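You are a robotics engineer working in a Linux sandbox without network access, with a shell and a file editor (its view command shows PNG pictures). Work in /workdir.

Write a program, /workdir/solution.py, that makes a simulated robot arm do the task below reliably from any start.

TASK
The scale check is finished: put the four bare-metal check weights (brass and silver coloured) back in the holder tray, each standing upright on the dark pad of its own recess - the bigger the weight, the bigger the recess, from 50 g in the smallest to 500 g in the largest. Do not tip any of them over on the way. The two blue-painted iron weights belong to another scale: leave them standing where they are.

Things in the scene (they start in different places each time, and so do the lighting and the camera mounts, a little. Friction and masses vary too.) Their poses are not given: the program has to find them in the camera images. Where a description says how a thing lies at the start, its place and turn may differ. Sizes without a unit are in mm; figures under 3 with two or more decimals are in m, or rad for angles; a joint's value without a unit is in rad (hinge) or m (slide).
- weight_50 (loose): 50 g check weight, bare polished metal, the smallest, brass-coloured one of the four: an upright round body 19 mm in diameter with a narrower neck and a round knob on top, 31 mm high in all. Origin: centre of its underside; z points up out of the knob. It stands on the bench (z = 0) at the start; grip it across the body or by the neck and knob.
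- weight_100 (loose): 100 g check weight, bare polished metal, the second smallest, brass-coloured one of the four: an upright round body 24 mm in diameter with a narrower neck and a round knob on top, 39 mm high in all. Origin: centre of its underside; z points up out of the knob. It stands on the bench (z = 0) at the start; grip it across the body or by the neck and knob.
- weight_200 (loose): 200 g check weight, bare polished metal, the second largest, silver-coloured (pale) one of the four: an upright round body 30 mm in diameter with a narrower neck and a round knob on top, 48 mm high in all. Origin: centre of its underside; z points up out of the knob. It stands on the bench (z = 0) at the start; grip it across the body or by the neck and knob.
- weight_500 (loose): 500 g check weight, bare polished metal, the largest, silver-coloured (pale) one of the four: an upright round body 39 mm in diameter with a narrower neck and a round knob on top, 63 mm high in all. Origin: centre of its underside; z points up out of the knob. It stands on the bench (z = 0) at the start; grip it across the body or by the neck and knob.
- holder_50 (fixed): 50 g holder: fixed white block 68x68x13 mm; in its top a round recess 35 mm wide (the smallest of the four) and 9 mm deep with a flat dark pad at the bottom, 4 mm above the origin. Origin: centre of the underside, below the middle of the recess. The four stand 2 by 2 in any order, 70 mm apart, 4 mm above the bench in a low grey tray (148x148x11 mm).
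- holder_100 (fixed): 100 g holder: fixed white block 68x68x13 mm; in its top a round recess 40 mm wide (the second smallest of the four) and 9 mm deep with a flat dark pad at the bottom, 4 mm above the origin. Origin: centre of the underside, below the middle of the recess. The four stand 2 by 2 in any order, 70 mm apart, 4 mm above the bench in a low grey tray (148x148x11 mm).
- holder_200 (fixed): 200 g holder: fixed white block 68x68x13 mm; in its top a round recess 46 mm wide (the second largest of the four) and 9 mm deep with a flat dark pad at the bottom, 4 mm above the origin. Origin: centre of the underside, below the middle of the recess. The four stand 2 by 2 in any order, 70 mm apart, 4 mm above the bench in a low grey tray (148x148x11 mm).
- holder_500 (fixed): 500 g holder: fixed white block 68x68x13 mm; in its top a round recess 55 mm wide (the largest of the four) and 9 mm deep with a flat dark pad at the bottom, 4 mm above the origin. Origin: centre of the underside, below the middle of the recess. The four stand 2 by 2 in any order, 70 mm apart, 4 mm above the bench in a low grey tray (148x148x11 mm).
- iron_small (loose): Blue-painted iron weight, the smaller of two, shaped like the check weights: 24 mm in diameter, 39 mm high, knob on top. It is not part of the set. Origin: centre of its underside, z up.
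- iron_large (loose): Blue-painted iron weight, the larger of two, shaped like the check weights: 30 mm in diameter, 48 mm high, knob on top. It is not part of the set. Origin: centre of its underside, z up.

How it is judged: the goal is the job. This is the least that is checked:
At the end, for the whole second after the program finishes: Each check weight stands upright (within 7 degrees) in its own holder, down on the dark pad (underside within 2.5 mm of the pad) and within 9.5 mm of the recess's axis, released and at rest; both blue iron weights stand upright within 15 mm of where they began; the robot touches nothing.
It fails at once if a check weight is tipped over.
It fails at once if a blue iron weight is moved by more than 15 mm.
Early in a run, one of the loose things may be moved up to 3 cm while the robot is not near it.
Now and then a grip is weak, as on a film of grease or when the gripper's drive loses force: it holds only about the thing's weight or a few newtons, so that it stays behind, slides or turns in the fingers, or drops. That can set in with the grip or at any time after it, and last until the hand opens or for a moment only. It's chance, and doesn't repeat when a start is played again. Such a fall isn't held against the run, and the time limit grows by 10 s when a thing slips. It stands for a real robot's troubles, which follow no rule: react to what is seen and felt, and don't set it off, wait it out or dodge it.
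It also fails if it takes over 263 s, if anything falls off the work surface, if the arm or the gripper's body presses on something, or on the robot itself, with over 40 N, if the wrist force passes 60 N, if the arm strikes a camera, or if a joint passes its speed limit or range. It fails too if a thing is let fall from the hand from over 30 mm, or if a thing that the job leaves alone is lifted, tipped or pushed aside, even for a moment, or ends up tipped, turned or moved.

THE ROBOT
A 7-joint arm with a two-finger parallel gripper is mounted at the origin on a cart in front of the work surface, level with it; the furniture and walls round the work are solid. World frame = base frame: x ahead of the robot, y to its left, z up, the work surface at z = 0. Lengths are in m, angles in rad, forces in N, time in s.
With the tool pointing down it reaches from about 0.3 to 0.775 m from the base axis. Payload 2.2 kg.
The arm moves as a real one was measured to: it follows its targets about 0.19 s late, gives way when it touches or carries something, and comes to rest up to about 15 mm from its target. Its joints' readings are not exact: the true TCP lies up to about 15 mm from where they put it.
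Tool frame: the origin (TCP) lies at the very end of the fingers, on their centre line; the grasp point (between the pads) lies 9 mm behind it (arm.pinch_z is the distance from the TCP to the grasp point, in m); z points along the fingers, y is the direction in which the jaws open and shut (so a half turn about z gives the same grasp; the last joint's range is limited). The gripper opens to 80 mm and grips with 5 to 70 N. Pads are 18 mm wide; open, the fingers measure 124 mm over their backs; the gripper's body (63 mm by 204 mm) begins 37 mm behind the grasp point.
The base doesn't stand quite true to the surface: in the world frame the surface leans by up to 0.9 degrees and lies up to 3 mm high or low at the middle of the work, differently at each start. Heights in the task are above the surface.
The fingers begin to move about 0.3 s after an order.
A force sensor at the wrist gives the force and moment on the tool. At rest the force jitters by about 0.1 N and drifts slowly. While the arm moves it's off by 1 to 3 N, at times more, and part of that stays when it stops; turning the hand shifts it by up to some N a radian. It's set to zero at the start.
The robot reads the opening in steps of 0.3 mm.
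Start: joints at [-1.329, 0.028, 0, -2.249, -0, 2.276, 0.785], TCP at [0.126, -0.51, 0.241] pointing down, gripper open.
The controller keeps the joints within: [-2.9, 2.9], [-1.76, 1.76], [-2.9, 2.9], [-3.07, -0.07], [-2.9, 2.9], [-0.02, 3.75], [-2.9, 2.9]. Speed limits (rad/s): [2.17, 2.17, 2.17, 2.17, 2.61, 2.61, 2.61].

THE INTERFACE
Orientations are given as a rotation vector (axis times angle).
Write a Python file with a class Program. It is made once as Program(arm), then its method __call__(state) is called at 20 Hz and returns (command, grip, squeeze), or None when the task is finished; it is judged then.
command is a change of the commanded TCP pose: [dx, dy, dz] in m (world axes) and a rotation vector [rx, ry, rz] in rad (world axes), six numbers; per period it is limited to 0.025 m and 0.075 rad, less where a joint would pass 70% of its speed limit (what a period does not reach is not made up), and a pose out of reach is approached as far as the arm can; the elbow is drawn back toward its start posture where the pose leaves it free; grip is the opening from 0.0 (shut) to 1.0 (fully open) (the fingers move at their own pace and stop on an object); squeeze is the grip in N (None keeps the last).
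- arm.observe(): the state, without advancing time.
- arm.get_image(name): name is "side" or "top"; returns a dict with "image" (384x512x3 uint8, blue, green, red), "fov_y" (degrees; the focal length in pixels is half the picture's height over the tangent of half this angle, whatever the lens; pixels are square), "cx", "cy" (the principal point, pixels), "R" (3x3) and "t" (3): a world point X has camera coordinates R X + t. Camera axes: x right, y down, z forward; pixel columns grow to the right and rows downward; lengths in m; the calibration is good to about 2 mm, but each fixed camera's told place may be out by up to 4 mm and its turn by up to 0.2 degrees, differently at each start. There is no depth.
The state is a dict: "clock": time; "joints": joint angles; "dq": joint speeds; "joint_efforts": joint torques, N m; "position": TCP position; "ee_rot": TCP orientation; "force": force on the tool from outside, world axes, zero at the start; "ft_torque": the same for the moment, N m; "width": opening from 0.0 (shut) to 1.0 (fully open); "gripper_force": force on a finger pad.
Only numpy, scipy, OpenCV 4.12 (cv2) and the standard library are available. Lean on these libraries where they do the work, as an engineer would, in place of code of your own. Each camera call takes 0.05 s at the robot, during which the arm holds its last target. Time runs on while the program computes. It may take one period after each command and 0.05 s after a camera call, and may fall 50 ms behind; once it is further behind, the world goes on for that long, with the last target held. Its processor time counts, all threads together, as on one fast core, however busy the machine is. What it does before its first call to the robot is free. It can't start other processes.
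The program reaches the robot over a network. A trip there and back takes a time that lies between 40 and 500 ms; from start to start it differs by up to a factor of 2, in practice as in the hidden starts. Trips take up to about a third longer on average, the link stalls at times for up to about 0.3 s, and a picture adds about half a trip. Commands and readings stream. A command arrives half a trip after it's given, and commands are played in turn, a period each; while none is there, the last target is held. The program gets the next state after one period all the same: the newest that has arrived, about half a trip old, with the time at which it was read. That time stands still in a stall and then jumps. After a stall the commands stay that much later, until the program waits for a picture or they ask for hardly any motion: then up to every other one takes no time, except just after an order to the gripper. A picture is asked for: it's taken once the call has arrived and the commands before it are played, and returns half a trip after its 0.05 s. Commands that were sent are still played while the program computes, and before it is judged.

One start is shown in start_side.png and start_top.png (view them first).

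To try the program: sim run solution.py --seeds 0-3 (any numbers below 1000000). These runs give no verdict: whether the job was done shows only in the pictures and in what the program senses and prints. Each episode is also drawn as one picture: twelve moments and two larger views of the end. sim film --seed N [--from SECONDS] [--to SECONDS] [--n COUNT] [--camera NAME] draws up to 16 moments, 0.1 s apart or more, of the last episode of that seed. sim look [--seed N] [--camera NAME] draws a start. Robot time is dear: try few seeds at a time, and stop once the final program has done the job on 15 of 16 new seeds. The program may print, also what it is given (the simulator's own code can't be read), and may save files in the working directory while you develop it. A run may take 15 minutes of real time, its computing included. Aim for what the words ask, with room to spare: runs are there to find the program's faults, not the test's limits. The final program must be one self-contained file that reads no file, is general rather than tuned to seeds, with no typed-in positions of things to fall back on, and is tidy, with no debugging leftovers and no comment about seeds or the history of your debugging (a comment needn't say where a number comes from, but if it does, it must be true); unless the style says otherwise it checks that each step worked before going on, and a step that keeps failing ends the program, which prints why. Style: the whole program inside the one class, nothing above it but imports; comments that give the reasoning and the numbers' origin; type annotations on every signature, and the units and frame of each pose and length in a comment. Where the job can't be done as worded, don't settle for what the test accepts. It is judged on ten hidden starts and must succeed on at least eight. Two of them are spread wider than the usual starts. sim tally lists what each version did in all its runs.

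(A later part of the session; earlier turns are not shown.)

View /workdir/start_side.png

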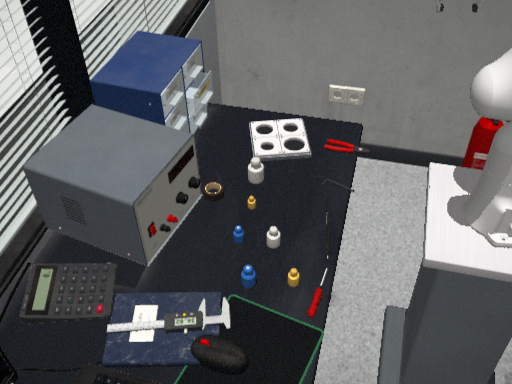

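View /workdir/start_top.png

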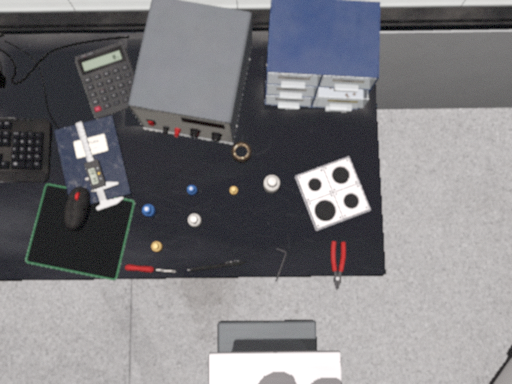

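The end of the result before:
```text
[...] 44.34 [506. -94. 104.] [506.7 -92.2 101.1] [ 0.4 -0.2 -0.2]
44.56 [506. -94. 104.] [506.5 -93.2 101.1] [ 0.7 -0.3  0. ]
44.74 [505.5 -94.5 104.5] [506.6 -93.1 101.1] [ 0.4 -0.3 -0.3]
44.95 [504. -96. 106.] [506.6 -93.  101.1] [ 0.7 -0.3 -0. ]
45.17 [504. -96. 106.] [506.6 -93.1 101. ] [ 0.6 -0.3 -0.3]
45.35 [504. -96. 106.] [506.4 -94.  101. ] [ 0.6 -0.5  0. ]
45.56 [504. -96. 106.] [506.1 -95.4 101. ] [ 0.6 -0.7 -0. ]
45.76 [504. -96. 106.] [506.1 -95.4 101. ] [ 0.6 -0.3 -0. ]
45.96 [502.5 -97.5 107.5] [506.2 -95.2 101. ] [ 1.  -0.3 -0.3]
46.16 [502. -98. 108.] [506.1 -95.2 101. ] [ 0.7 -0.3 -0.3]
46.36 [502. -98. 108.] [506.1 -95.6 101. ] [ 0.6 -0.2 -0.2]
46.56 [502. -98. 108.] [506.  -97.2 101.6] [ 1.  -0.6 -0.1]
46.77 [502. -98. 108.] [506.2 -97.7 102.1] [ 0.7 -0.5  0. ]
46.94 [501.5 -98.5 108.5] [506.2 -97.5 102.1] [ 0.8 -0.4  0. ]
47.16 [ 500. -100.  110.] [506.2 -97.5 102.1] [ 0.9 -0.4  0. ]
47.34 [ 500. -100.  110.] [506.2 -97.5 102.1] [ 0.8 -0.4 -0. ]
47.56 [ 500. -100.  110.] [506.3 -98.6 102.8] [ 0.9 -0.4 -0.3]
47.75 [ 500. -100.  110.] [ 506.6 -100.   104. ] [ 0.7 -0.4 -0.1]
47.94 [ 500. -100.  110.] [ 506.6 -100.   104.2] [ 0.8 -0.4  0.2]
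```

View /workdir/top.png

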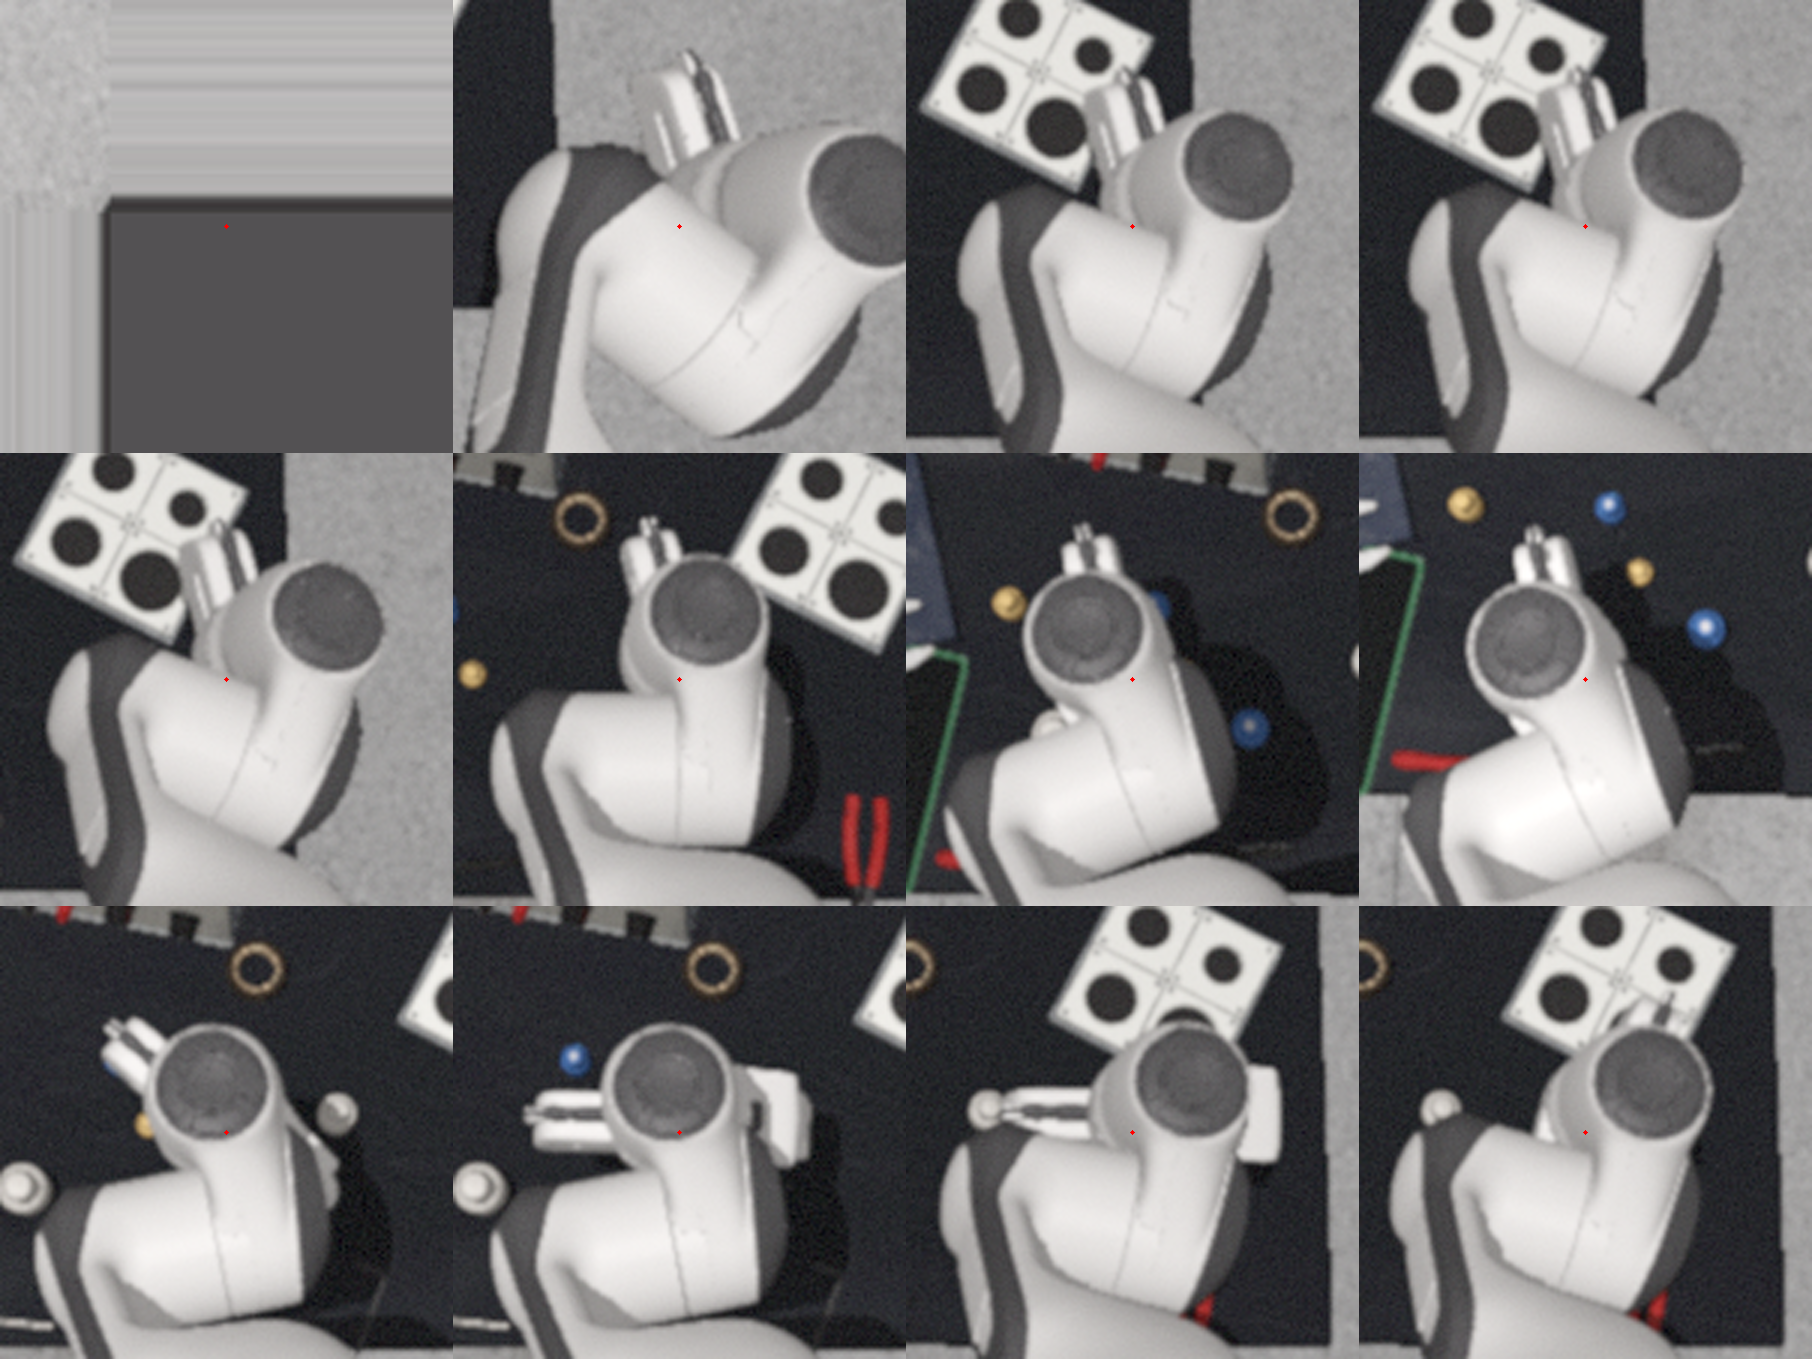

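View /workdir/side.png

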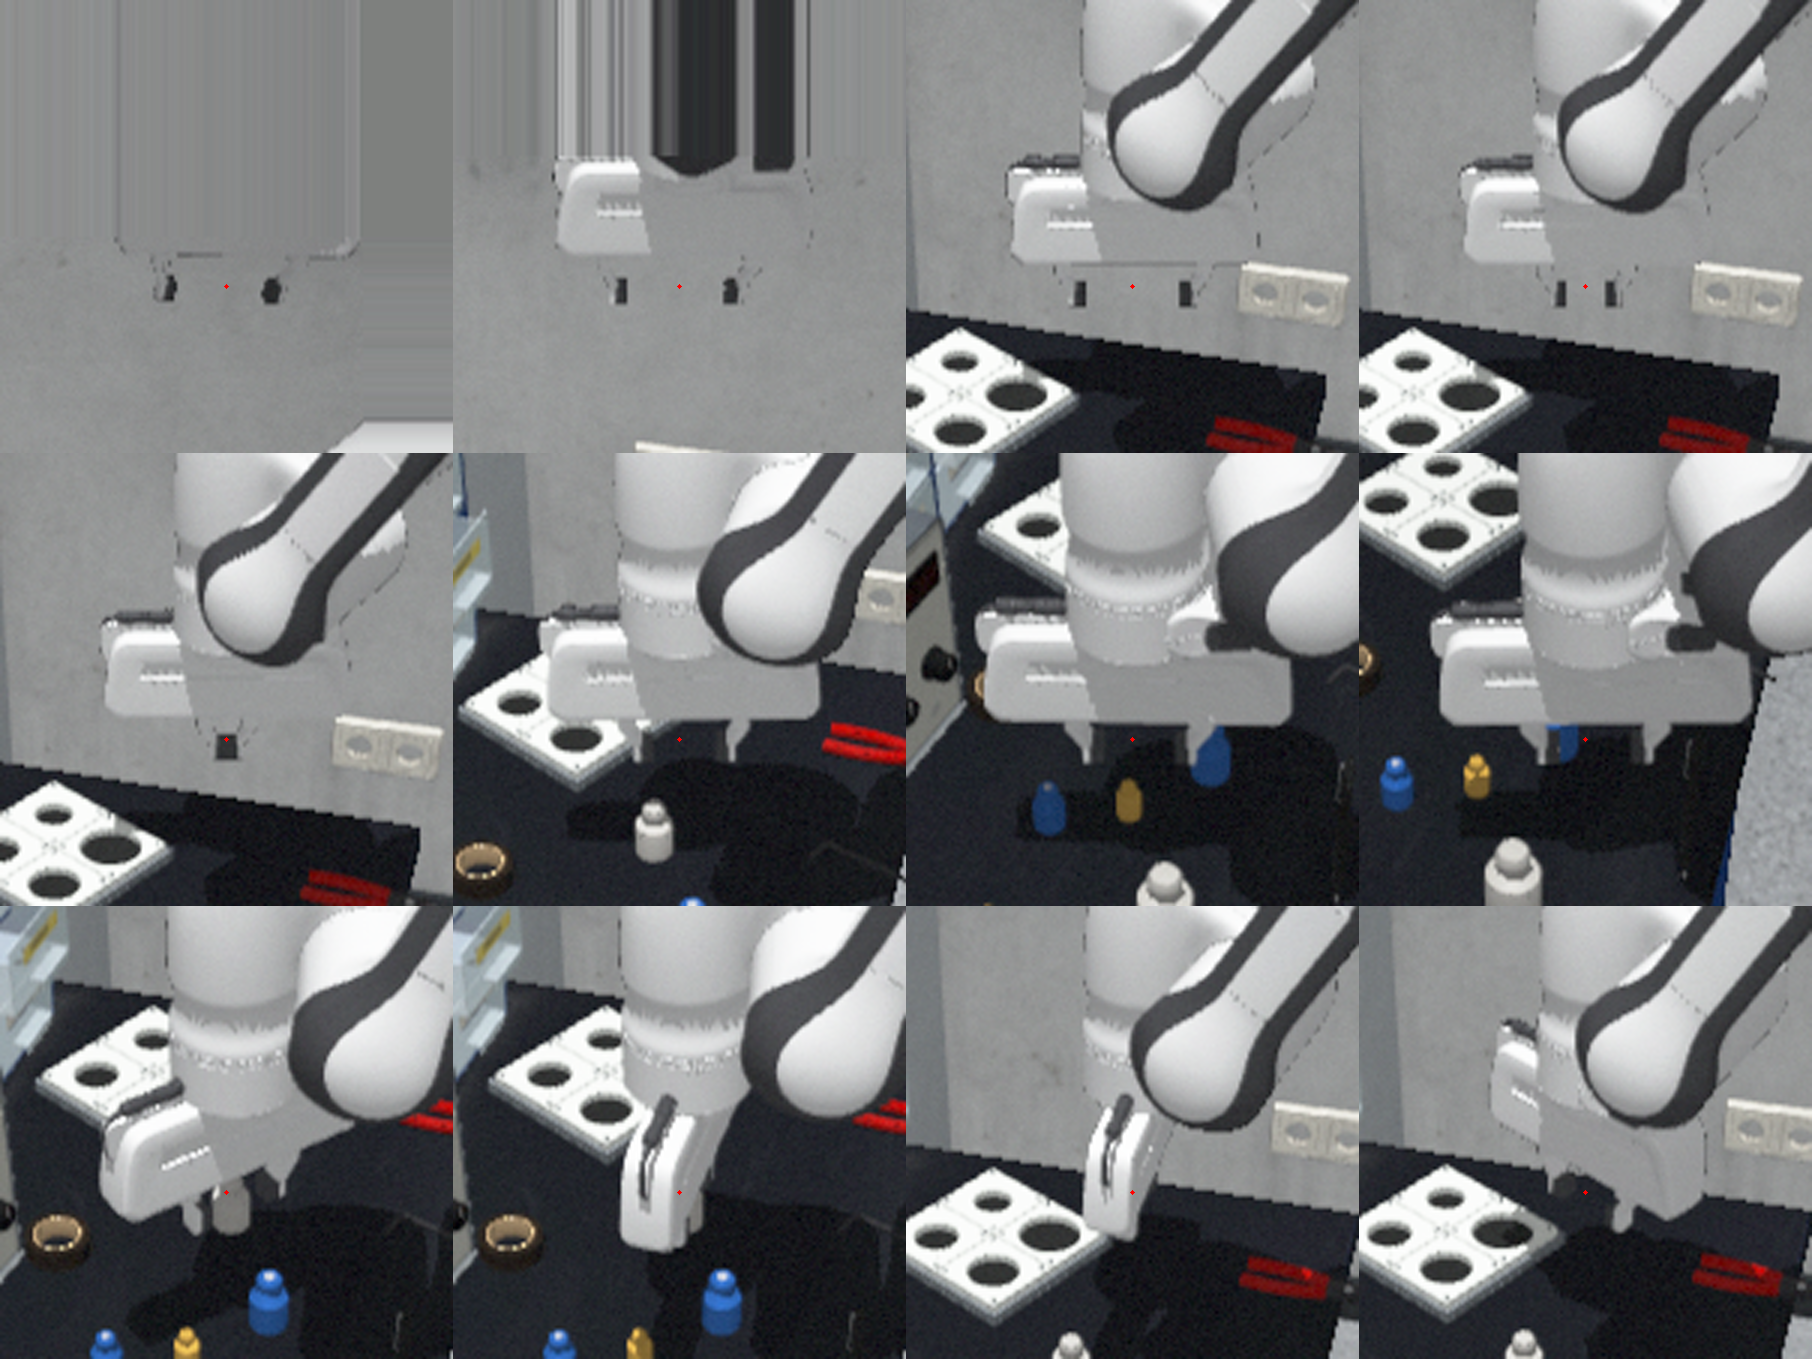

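```bash
cd /workdir; cat > fk.py <<'E'
import pickle,glob,numpy as np
from scipy.spatial.transform import Rotation as Rot
log,shots=pickle.load(open(sorted(glob.glob('ex/e1*'))[0],'rb'))
DH=[(0,.333,0),(0,0,-1),(0,.316,1),(.0825,0,1),(-.0825,.384,-1),(0,0,1),(.088,0,1)]
def fk(q):
    T=np.eye(4)
    for (a,d,al),t in zip(DH,q):
        A=np.eye(4);A[:3,:3]=Rot.from_euler('XZ',[al*np.pi/2,t]).as_matrix();A[:3,3]=[a,-d*np.sin(al*np.pi/2),d*np.cos(al*np.pi/2)]
        T=T@A
    return T
for st,_ in shots:
    T=fk(st['joints']); print((np.linalg.inv(T)@np.r_[st['position'],1]).round(5),Rot.from_matrix(T[:3,:3].T@Rot.from_rotvec(st['ee_rot']).as_matrix()).as_rotvec().round(4),st['joints'].round(2),round(st['width'],3))
import cv2
L=[cv2.resize(shots[i][1]['side']['image'][y:y+50,x:x+100],None,fx=9,fy=9,interpolation=0) for i,x,y in[(6,195,145),(7,230,150),(5,215,95),(4,230,50)]]
cv2.imwrite('Z.png',(255*(np.vstack([np.hstack(L[:2]),np.hstack(L[2:])])/255.)**.7).astype('u1'))
E
python3 fk.py
```

View /workdir/Z.png

```text
[-0.     -0.      0.2192  1.    ] [ 0.     -0.     -0.7854] [-1.33  0.03  0.   -2.25 -0.    2.28  0.79] 0.999
[-0.     -0.      0.2192  1.    ] [ 0.     -0.     -0.7854] [-0.84 -0.05  0.19 -2.34  0.01  2.28  1.45] 0.999
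[-0.     -0.      0.2192  1.    ] [ 0.     -0.     -0.7854] [-0.52  0.31  0.14 -2.27 -0.08  2.56  1.78] 0.999
[-0.      0.      0.2192  1.    ] [ 0.     -0.     -0.7854] [-0.47  0.31  0.09 -2.27 -0.07  2.56  1.78] 0.399
[-0.      0.      0.2192  1.    ] [ 0.     -0.     -0.7854] [-0.44  0.31  0.06 -2.27 -0.05  2.56  1.77] 0.006
[-0.      0.      0.2192  1.    ] [-0.     -0.     -0.7854] [-0.1   0.25  0.09 -2.37 -0.05  2.6   2.13] 0.6
[-0.      0.      0.2192  1.    ] [-0.     -0.     -0.7854] [ 0.27  0.3   0.1  -2.28 -0.05  2.6   2.52] 0.6
[-0.      0.      0.2192  1.    ] [-0.     -0.     -0.7854] [ 0.35  0.17  0.08 -2.49 -0.04  2.64  2.57] 0.6
[-0.      0.      0.2192  1.    ] [ 0.     -0.     -0.7854] [ 0.15  0.24  0.04 -2.38 -0.04  2.64  1.71] 0.6
[-0.     -0.      0.2192  1.    ] [ 0.     -0.     -0.7854] [ 0.11  0.24  0.08 -2.38 -0.04  2.64  1.02] 0.6
[-0.     -0.      0.2192  1.    ] [ 0.     -0.     -0.7854] [-0.14  0.24 -0.05 -2.38 -0.    2.64  0.6 ] 0.6
[-0.      0.      0.2192  1.    ] [-0.     -0.     -0.7854] [-0.05  0.24 -0.14 -2.38  0.07  2.64  2.62] 0.6
```

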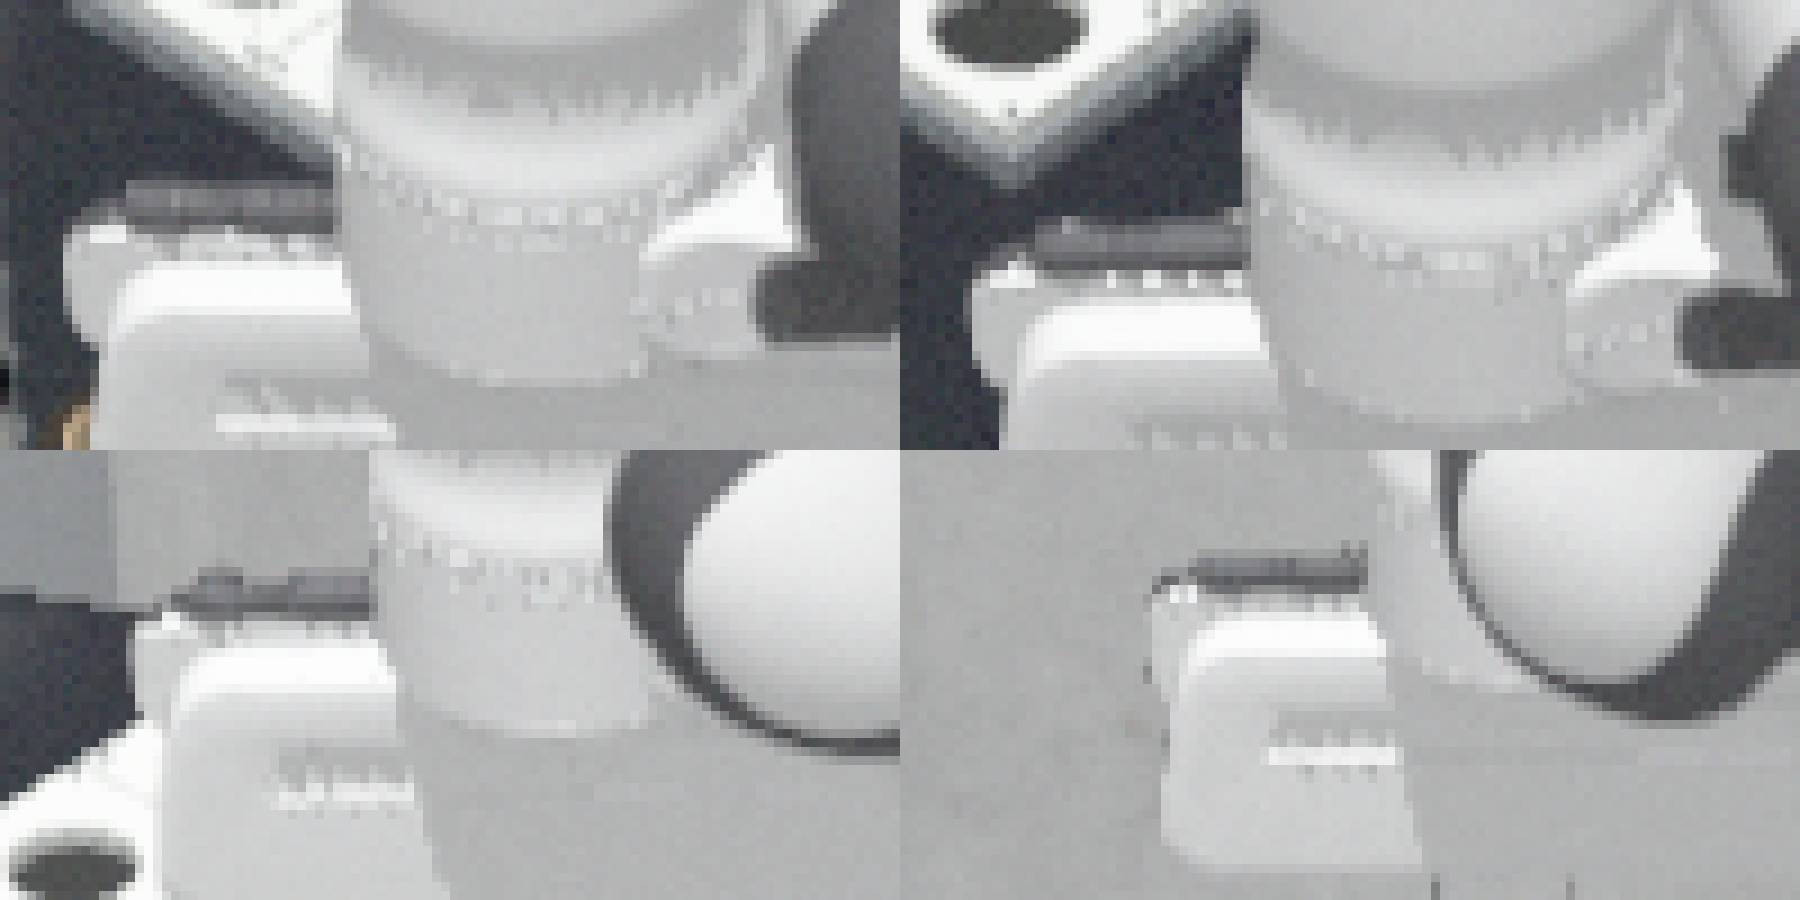

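```bash
cd /workdir; cat > v3.py <<'E'
import pickle,glob,numpy as np,cv2
log,shots=pickle.load(open(sorted(glob.glob('ex/e1*'))[0],'rb'))
def proj(c,X):
    f=192/np.tan(np.radians(c['fov_y'])/2); x=c['R']@X+c['t']; return np.array([c['cx']+f*x[0]/x[2],c['cy']+f*x[1]/x[2]])
L=[]
for i in(6,7,3,4):
    st,im=shots[i];u=proj(im['side'],st['position']).round().astype(int)
    L.append(cv2.resize(im['side']['image'][u[1]-15:u[1]+20,u[0]-32:u[0]+32],None,fx=14,fy=14,interpolation=0))
I=shots[0][1]['side']['image']
L.append(cv2.resize(I[250:285,235:299],None,fx=14,fy=14,interpolation=0));L.append(cv2.resize(I[200:235,235:299],None,fx=14,fy=14,interpolation=0))
cv2.imwrite('Z.png',(255*(np.vstack([np.hstack(L[:2]),np.hstack(L[2:4]),np.hstack(L[4:])])/255.)**.7).astype('u1'))
E
python3 v3.py
```

View /workdir/Z.png

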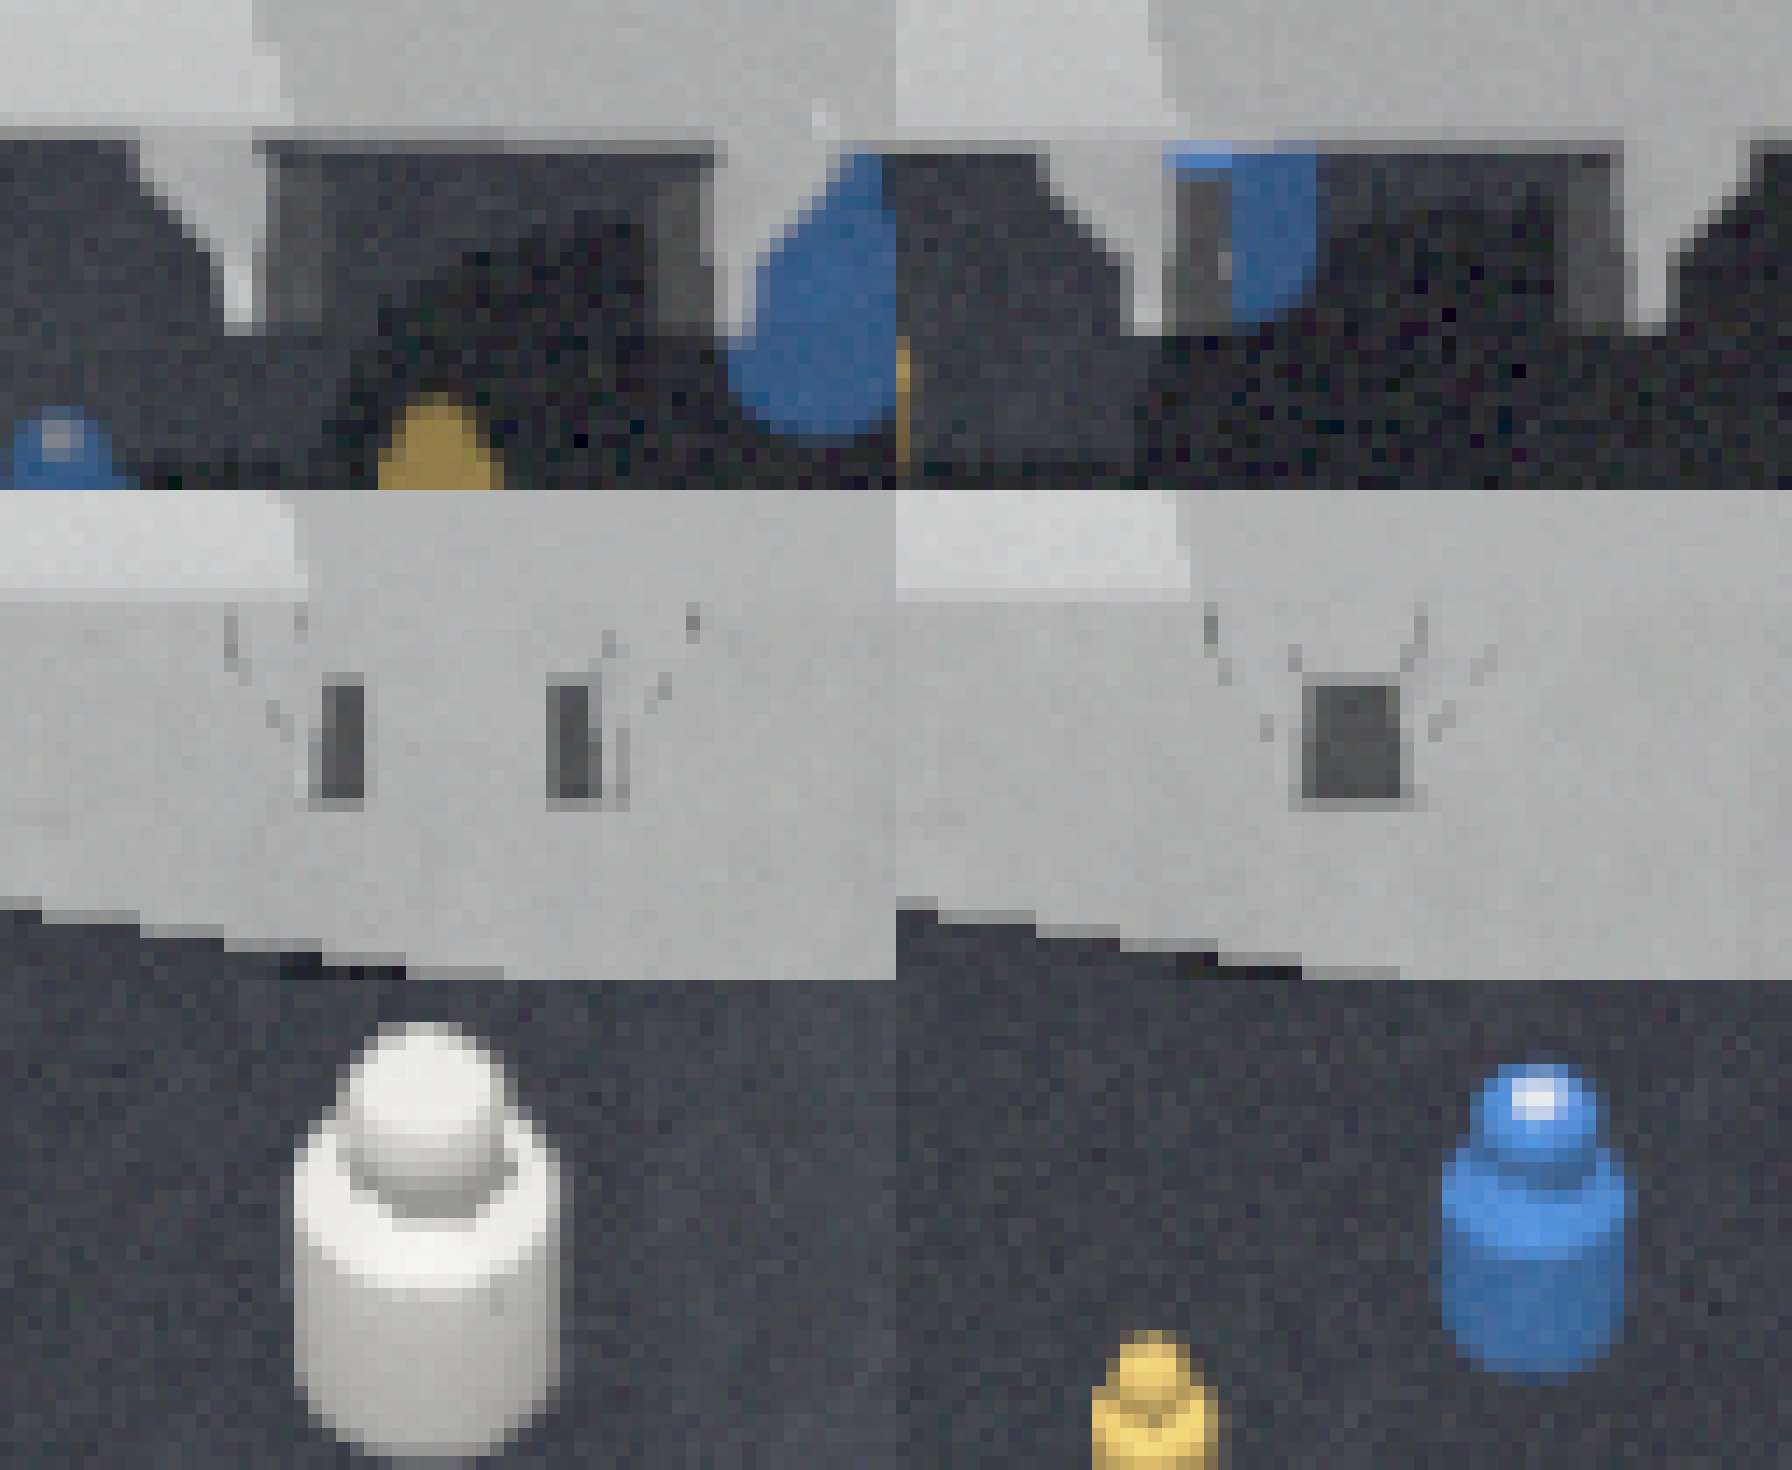

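```bash
cd /workdir; cat > p1.py <<'E'
import pickle,glob,numpy as np,cv2
from scipy.optimize import minimize
fs=sorted(glob.glob('data/cap*'),key=lambda f:int(f.split('_')[1]))
D=[pickle.load(open(f,'rb')) for f in fs]
def proj(c,X):
    f=192/np.tan(np.radians(c['fov_y'])/2); x=X@c['R'].T+c['t']; return np.array([c['cx'],c['cy']])+f*x[...,:2]/x[...,2:]
def ray(c,u):
    f=192/np.tan(np.radians(c['fov_y'])/2); return -c['R'].T@c['t'], c['R'].T@np.array([(u[0]-c['cx'])/f,(u[1]-c['cy'])/f,1])
def bare(im):
    s=cv2.GaussianBlur(im.max(2).astype('f4'),(0,0),1.0)
    g=np.hypot(cv2.Sobel(s,-1,1,0),cv2.Sobel(s,-1,0,1))/8
    return s,g
L=[]
for i in (1,6,11,13):
  row=[]
  for n in('top','side'):
    s,g=bare(D[i]['im'][0][n]['image'])
    m=(g<2.5).astype('u1'); m=cv2.erode(m,np.ones((3,3)))
    k,lab,st,_=cv2.connectedComponentsWithStats(m,connectivity=4)
    u=proj(D[i]['im'][0][n],np.array([.5,.05,0])).astype(int)
    l=np.bincount(lab[u[1]-20:u[1]+20,u[0]-20:u[0]+20].ravel())[1:].argmax()+1
    I=D[i]['im'][0][n]['image'].copy(); I[lab==l,1]+=70; row.append(I)
    print(np.percentile(s[lab==l],[1,50,99]),np.percentile(g[lab==l],[50,99]))
  L.append(np.hstack(row))
cv2.imwrite('Z.png',np.vstack([np.hstack(L[:2]),np.hstack(L[2:])]))
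c=D[1]['im'][0]
cv2.imwrite('Y.png',np.hstack([cv2.resize(c['top']['image'][0:200,200:400],None,fx=4,fy=4,interpolation=2),cv2.resize(c['side']['image'][20:220,80:280],None,fx=4,fy=4,interpolation=2)]))
# shape fit on big silver weight, side view
a=np.linspace(0,2*np.pi,48);C=np.c_[np.cos(a),np.sin(a),0*a]
def render(c,p,o):
    x,y,r,hb,rk,H=p/1000; T=np.zeros((400,400),'u1')
    polys=[np.vstack([C*r,C*r+[0,0,hb]]),np.vstack([C*rk*np.cos(t)+[0,0,H-rk+rk*np.sin(t)] for t in np.linspace(-1.5,1.5,13)])]
    for P in polys:
        u=(proj(c,P+[x,y,0])-o+.5)*8-.5; cv2.fillConvexPoly(T,cv2.convexHull((u*16).astype('i4')),255,16,4)
    return cv2.resize(T,(50,50),interpolation=cv2.INTER_AREA)/255
for i,u in((1,(265,277)),(0,(296,265)),(3,(284,254)),(8,(257,245))):
    c=D[i]['im'][0]['side'];o=np.array(u)-[25,32];I=c['image'].max(2).astype('f4')[o[1]:o[1]+50,o[0]:o[0]+50]
    bg=np.median(I);A=np.clip((I-bg)/np.maximum(cv2.dilate(I,np.ones((3,3)))-bg,60),0,1)
    e,d=ray(c,u);X=e-d*e[2]/d[2]
    p=np.array([X[0]*1e3,X[1]*1e3,19.5,42,12,63])
    for _ in range(2): r=minimize(lambda p:((render(c,p,o)-A)**2).sum(),p,method='Nelder-Mead',options={'initial_simplex':np.vstack([p,p+3*np.eye(6)]),'maxfev':900});p=r.x
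    print(p.round(1),r.fun)
E
python3 p1.py
```

View /workdir/Z.png

View /workdir/Y.png

```text
[51.75430328 55.31616592 68.76105515] [0.57485372 1.89119954]
[40.55562496 44.10730934 56.48664696] [0.53359002 1.72476625]
[53.55303421 62.47886658 73.27724152] [0.55600101 1.78258936]
[39.42098167 42.87086678 56.32723942] [0.54471371 1.78997001]
[43.95913776 47.87265968 59.902878  ] [0.58866978 1.82020293]
[42.21850586 49.25205231 63.70670891] [0.49199089 1.66198063]
[ 64.7209697   76.76100159 104.69984795] [0.62921387 1.81704181]
[41.59777447 45.53885651 58.98046059] [0.58407345 1.84145993]
[456.8 268.4  18.7  39.8  11.7  68.4] 16.45839688709647
[399.9 227.2  18.9  39.7  11.   68.3] 36.70720663674588
[435.2 227.7  18.6  39.5  11.4  68. ] 52.86393246610226
[510.  223.2  18.4  39.7  10.6  67.9] 43.84835060283365
```

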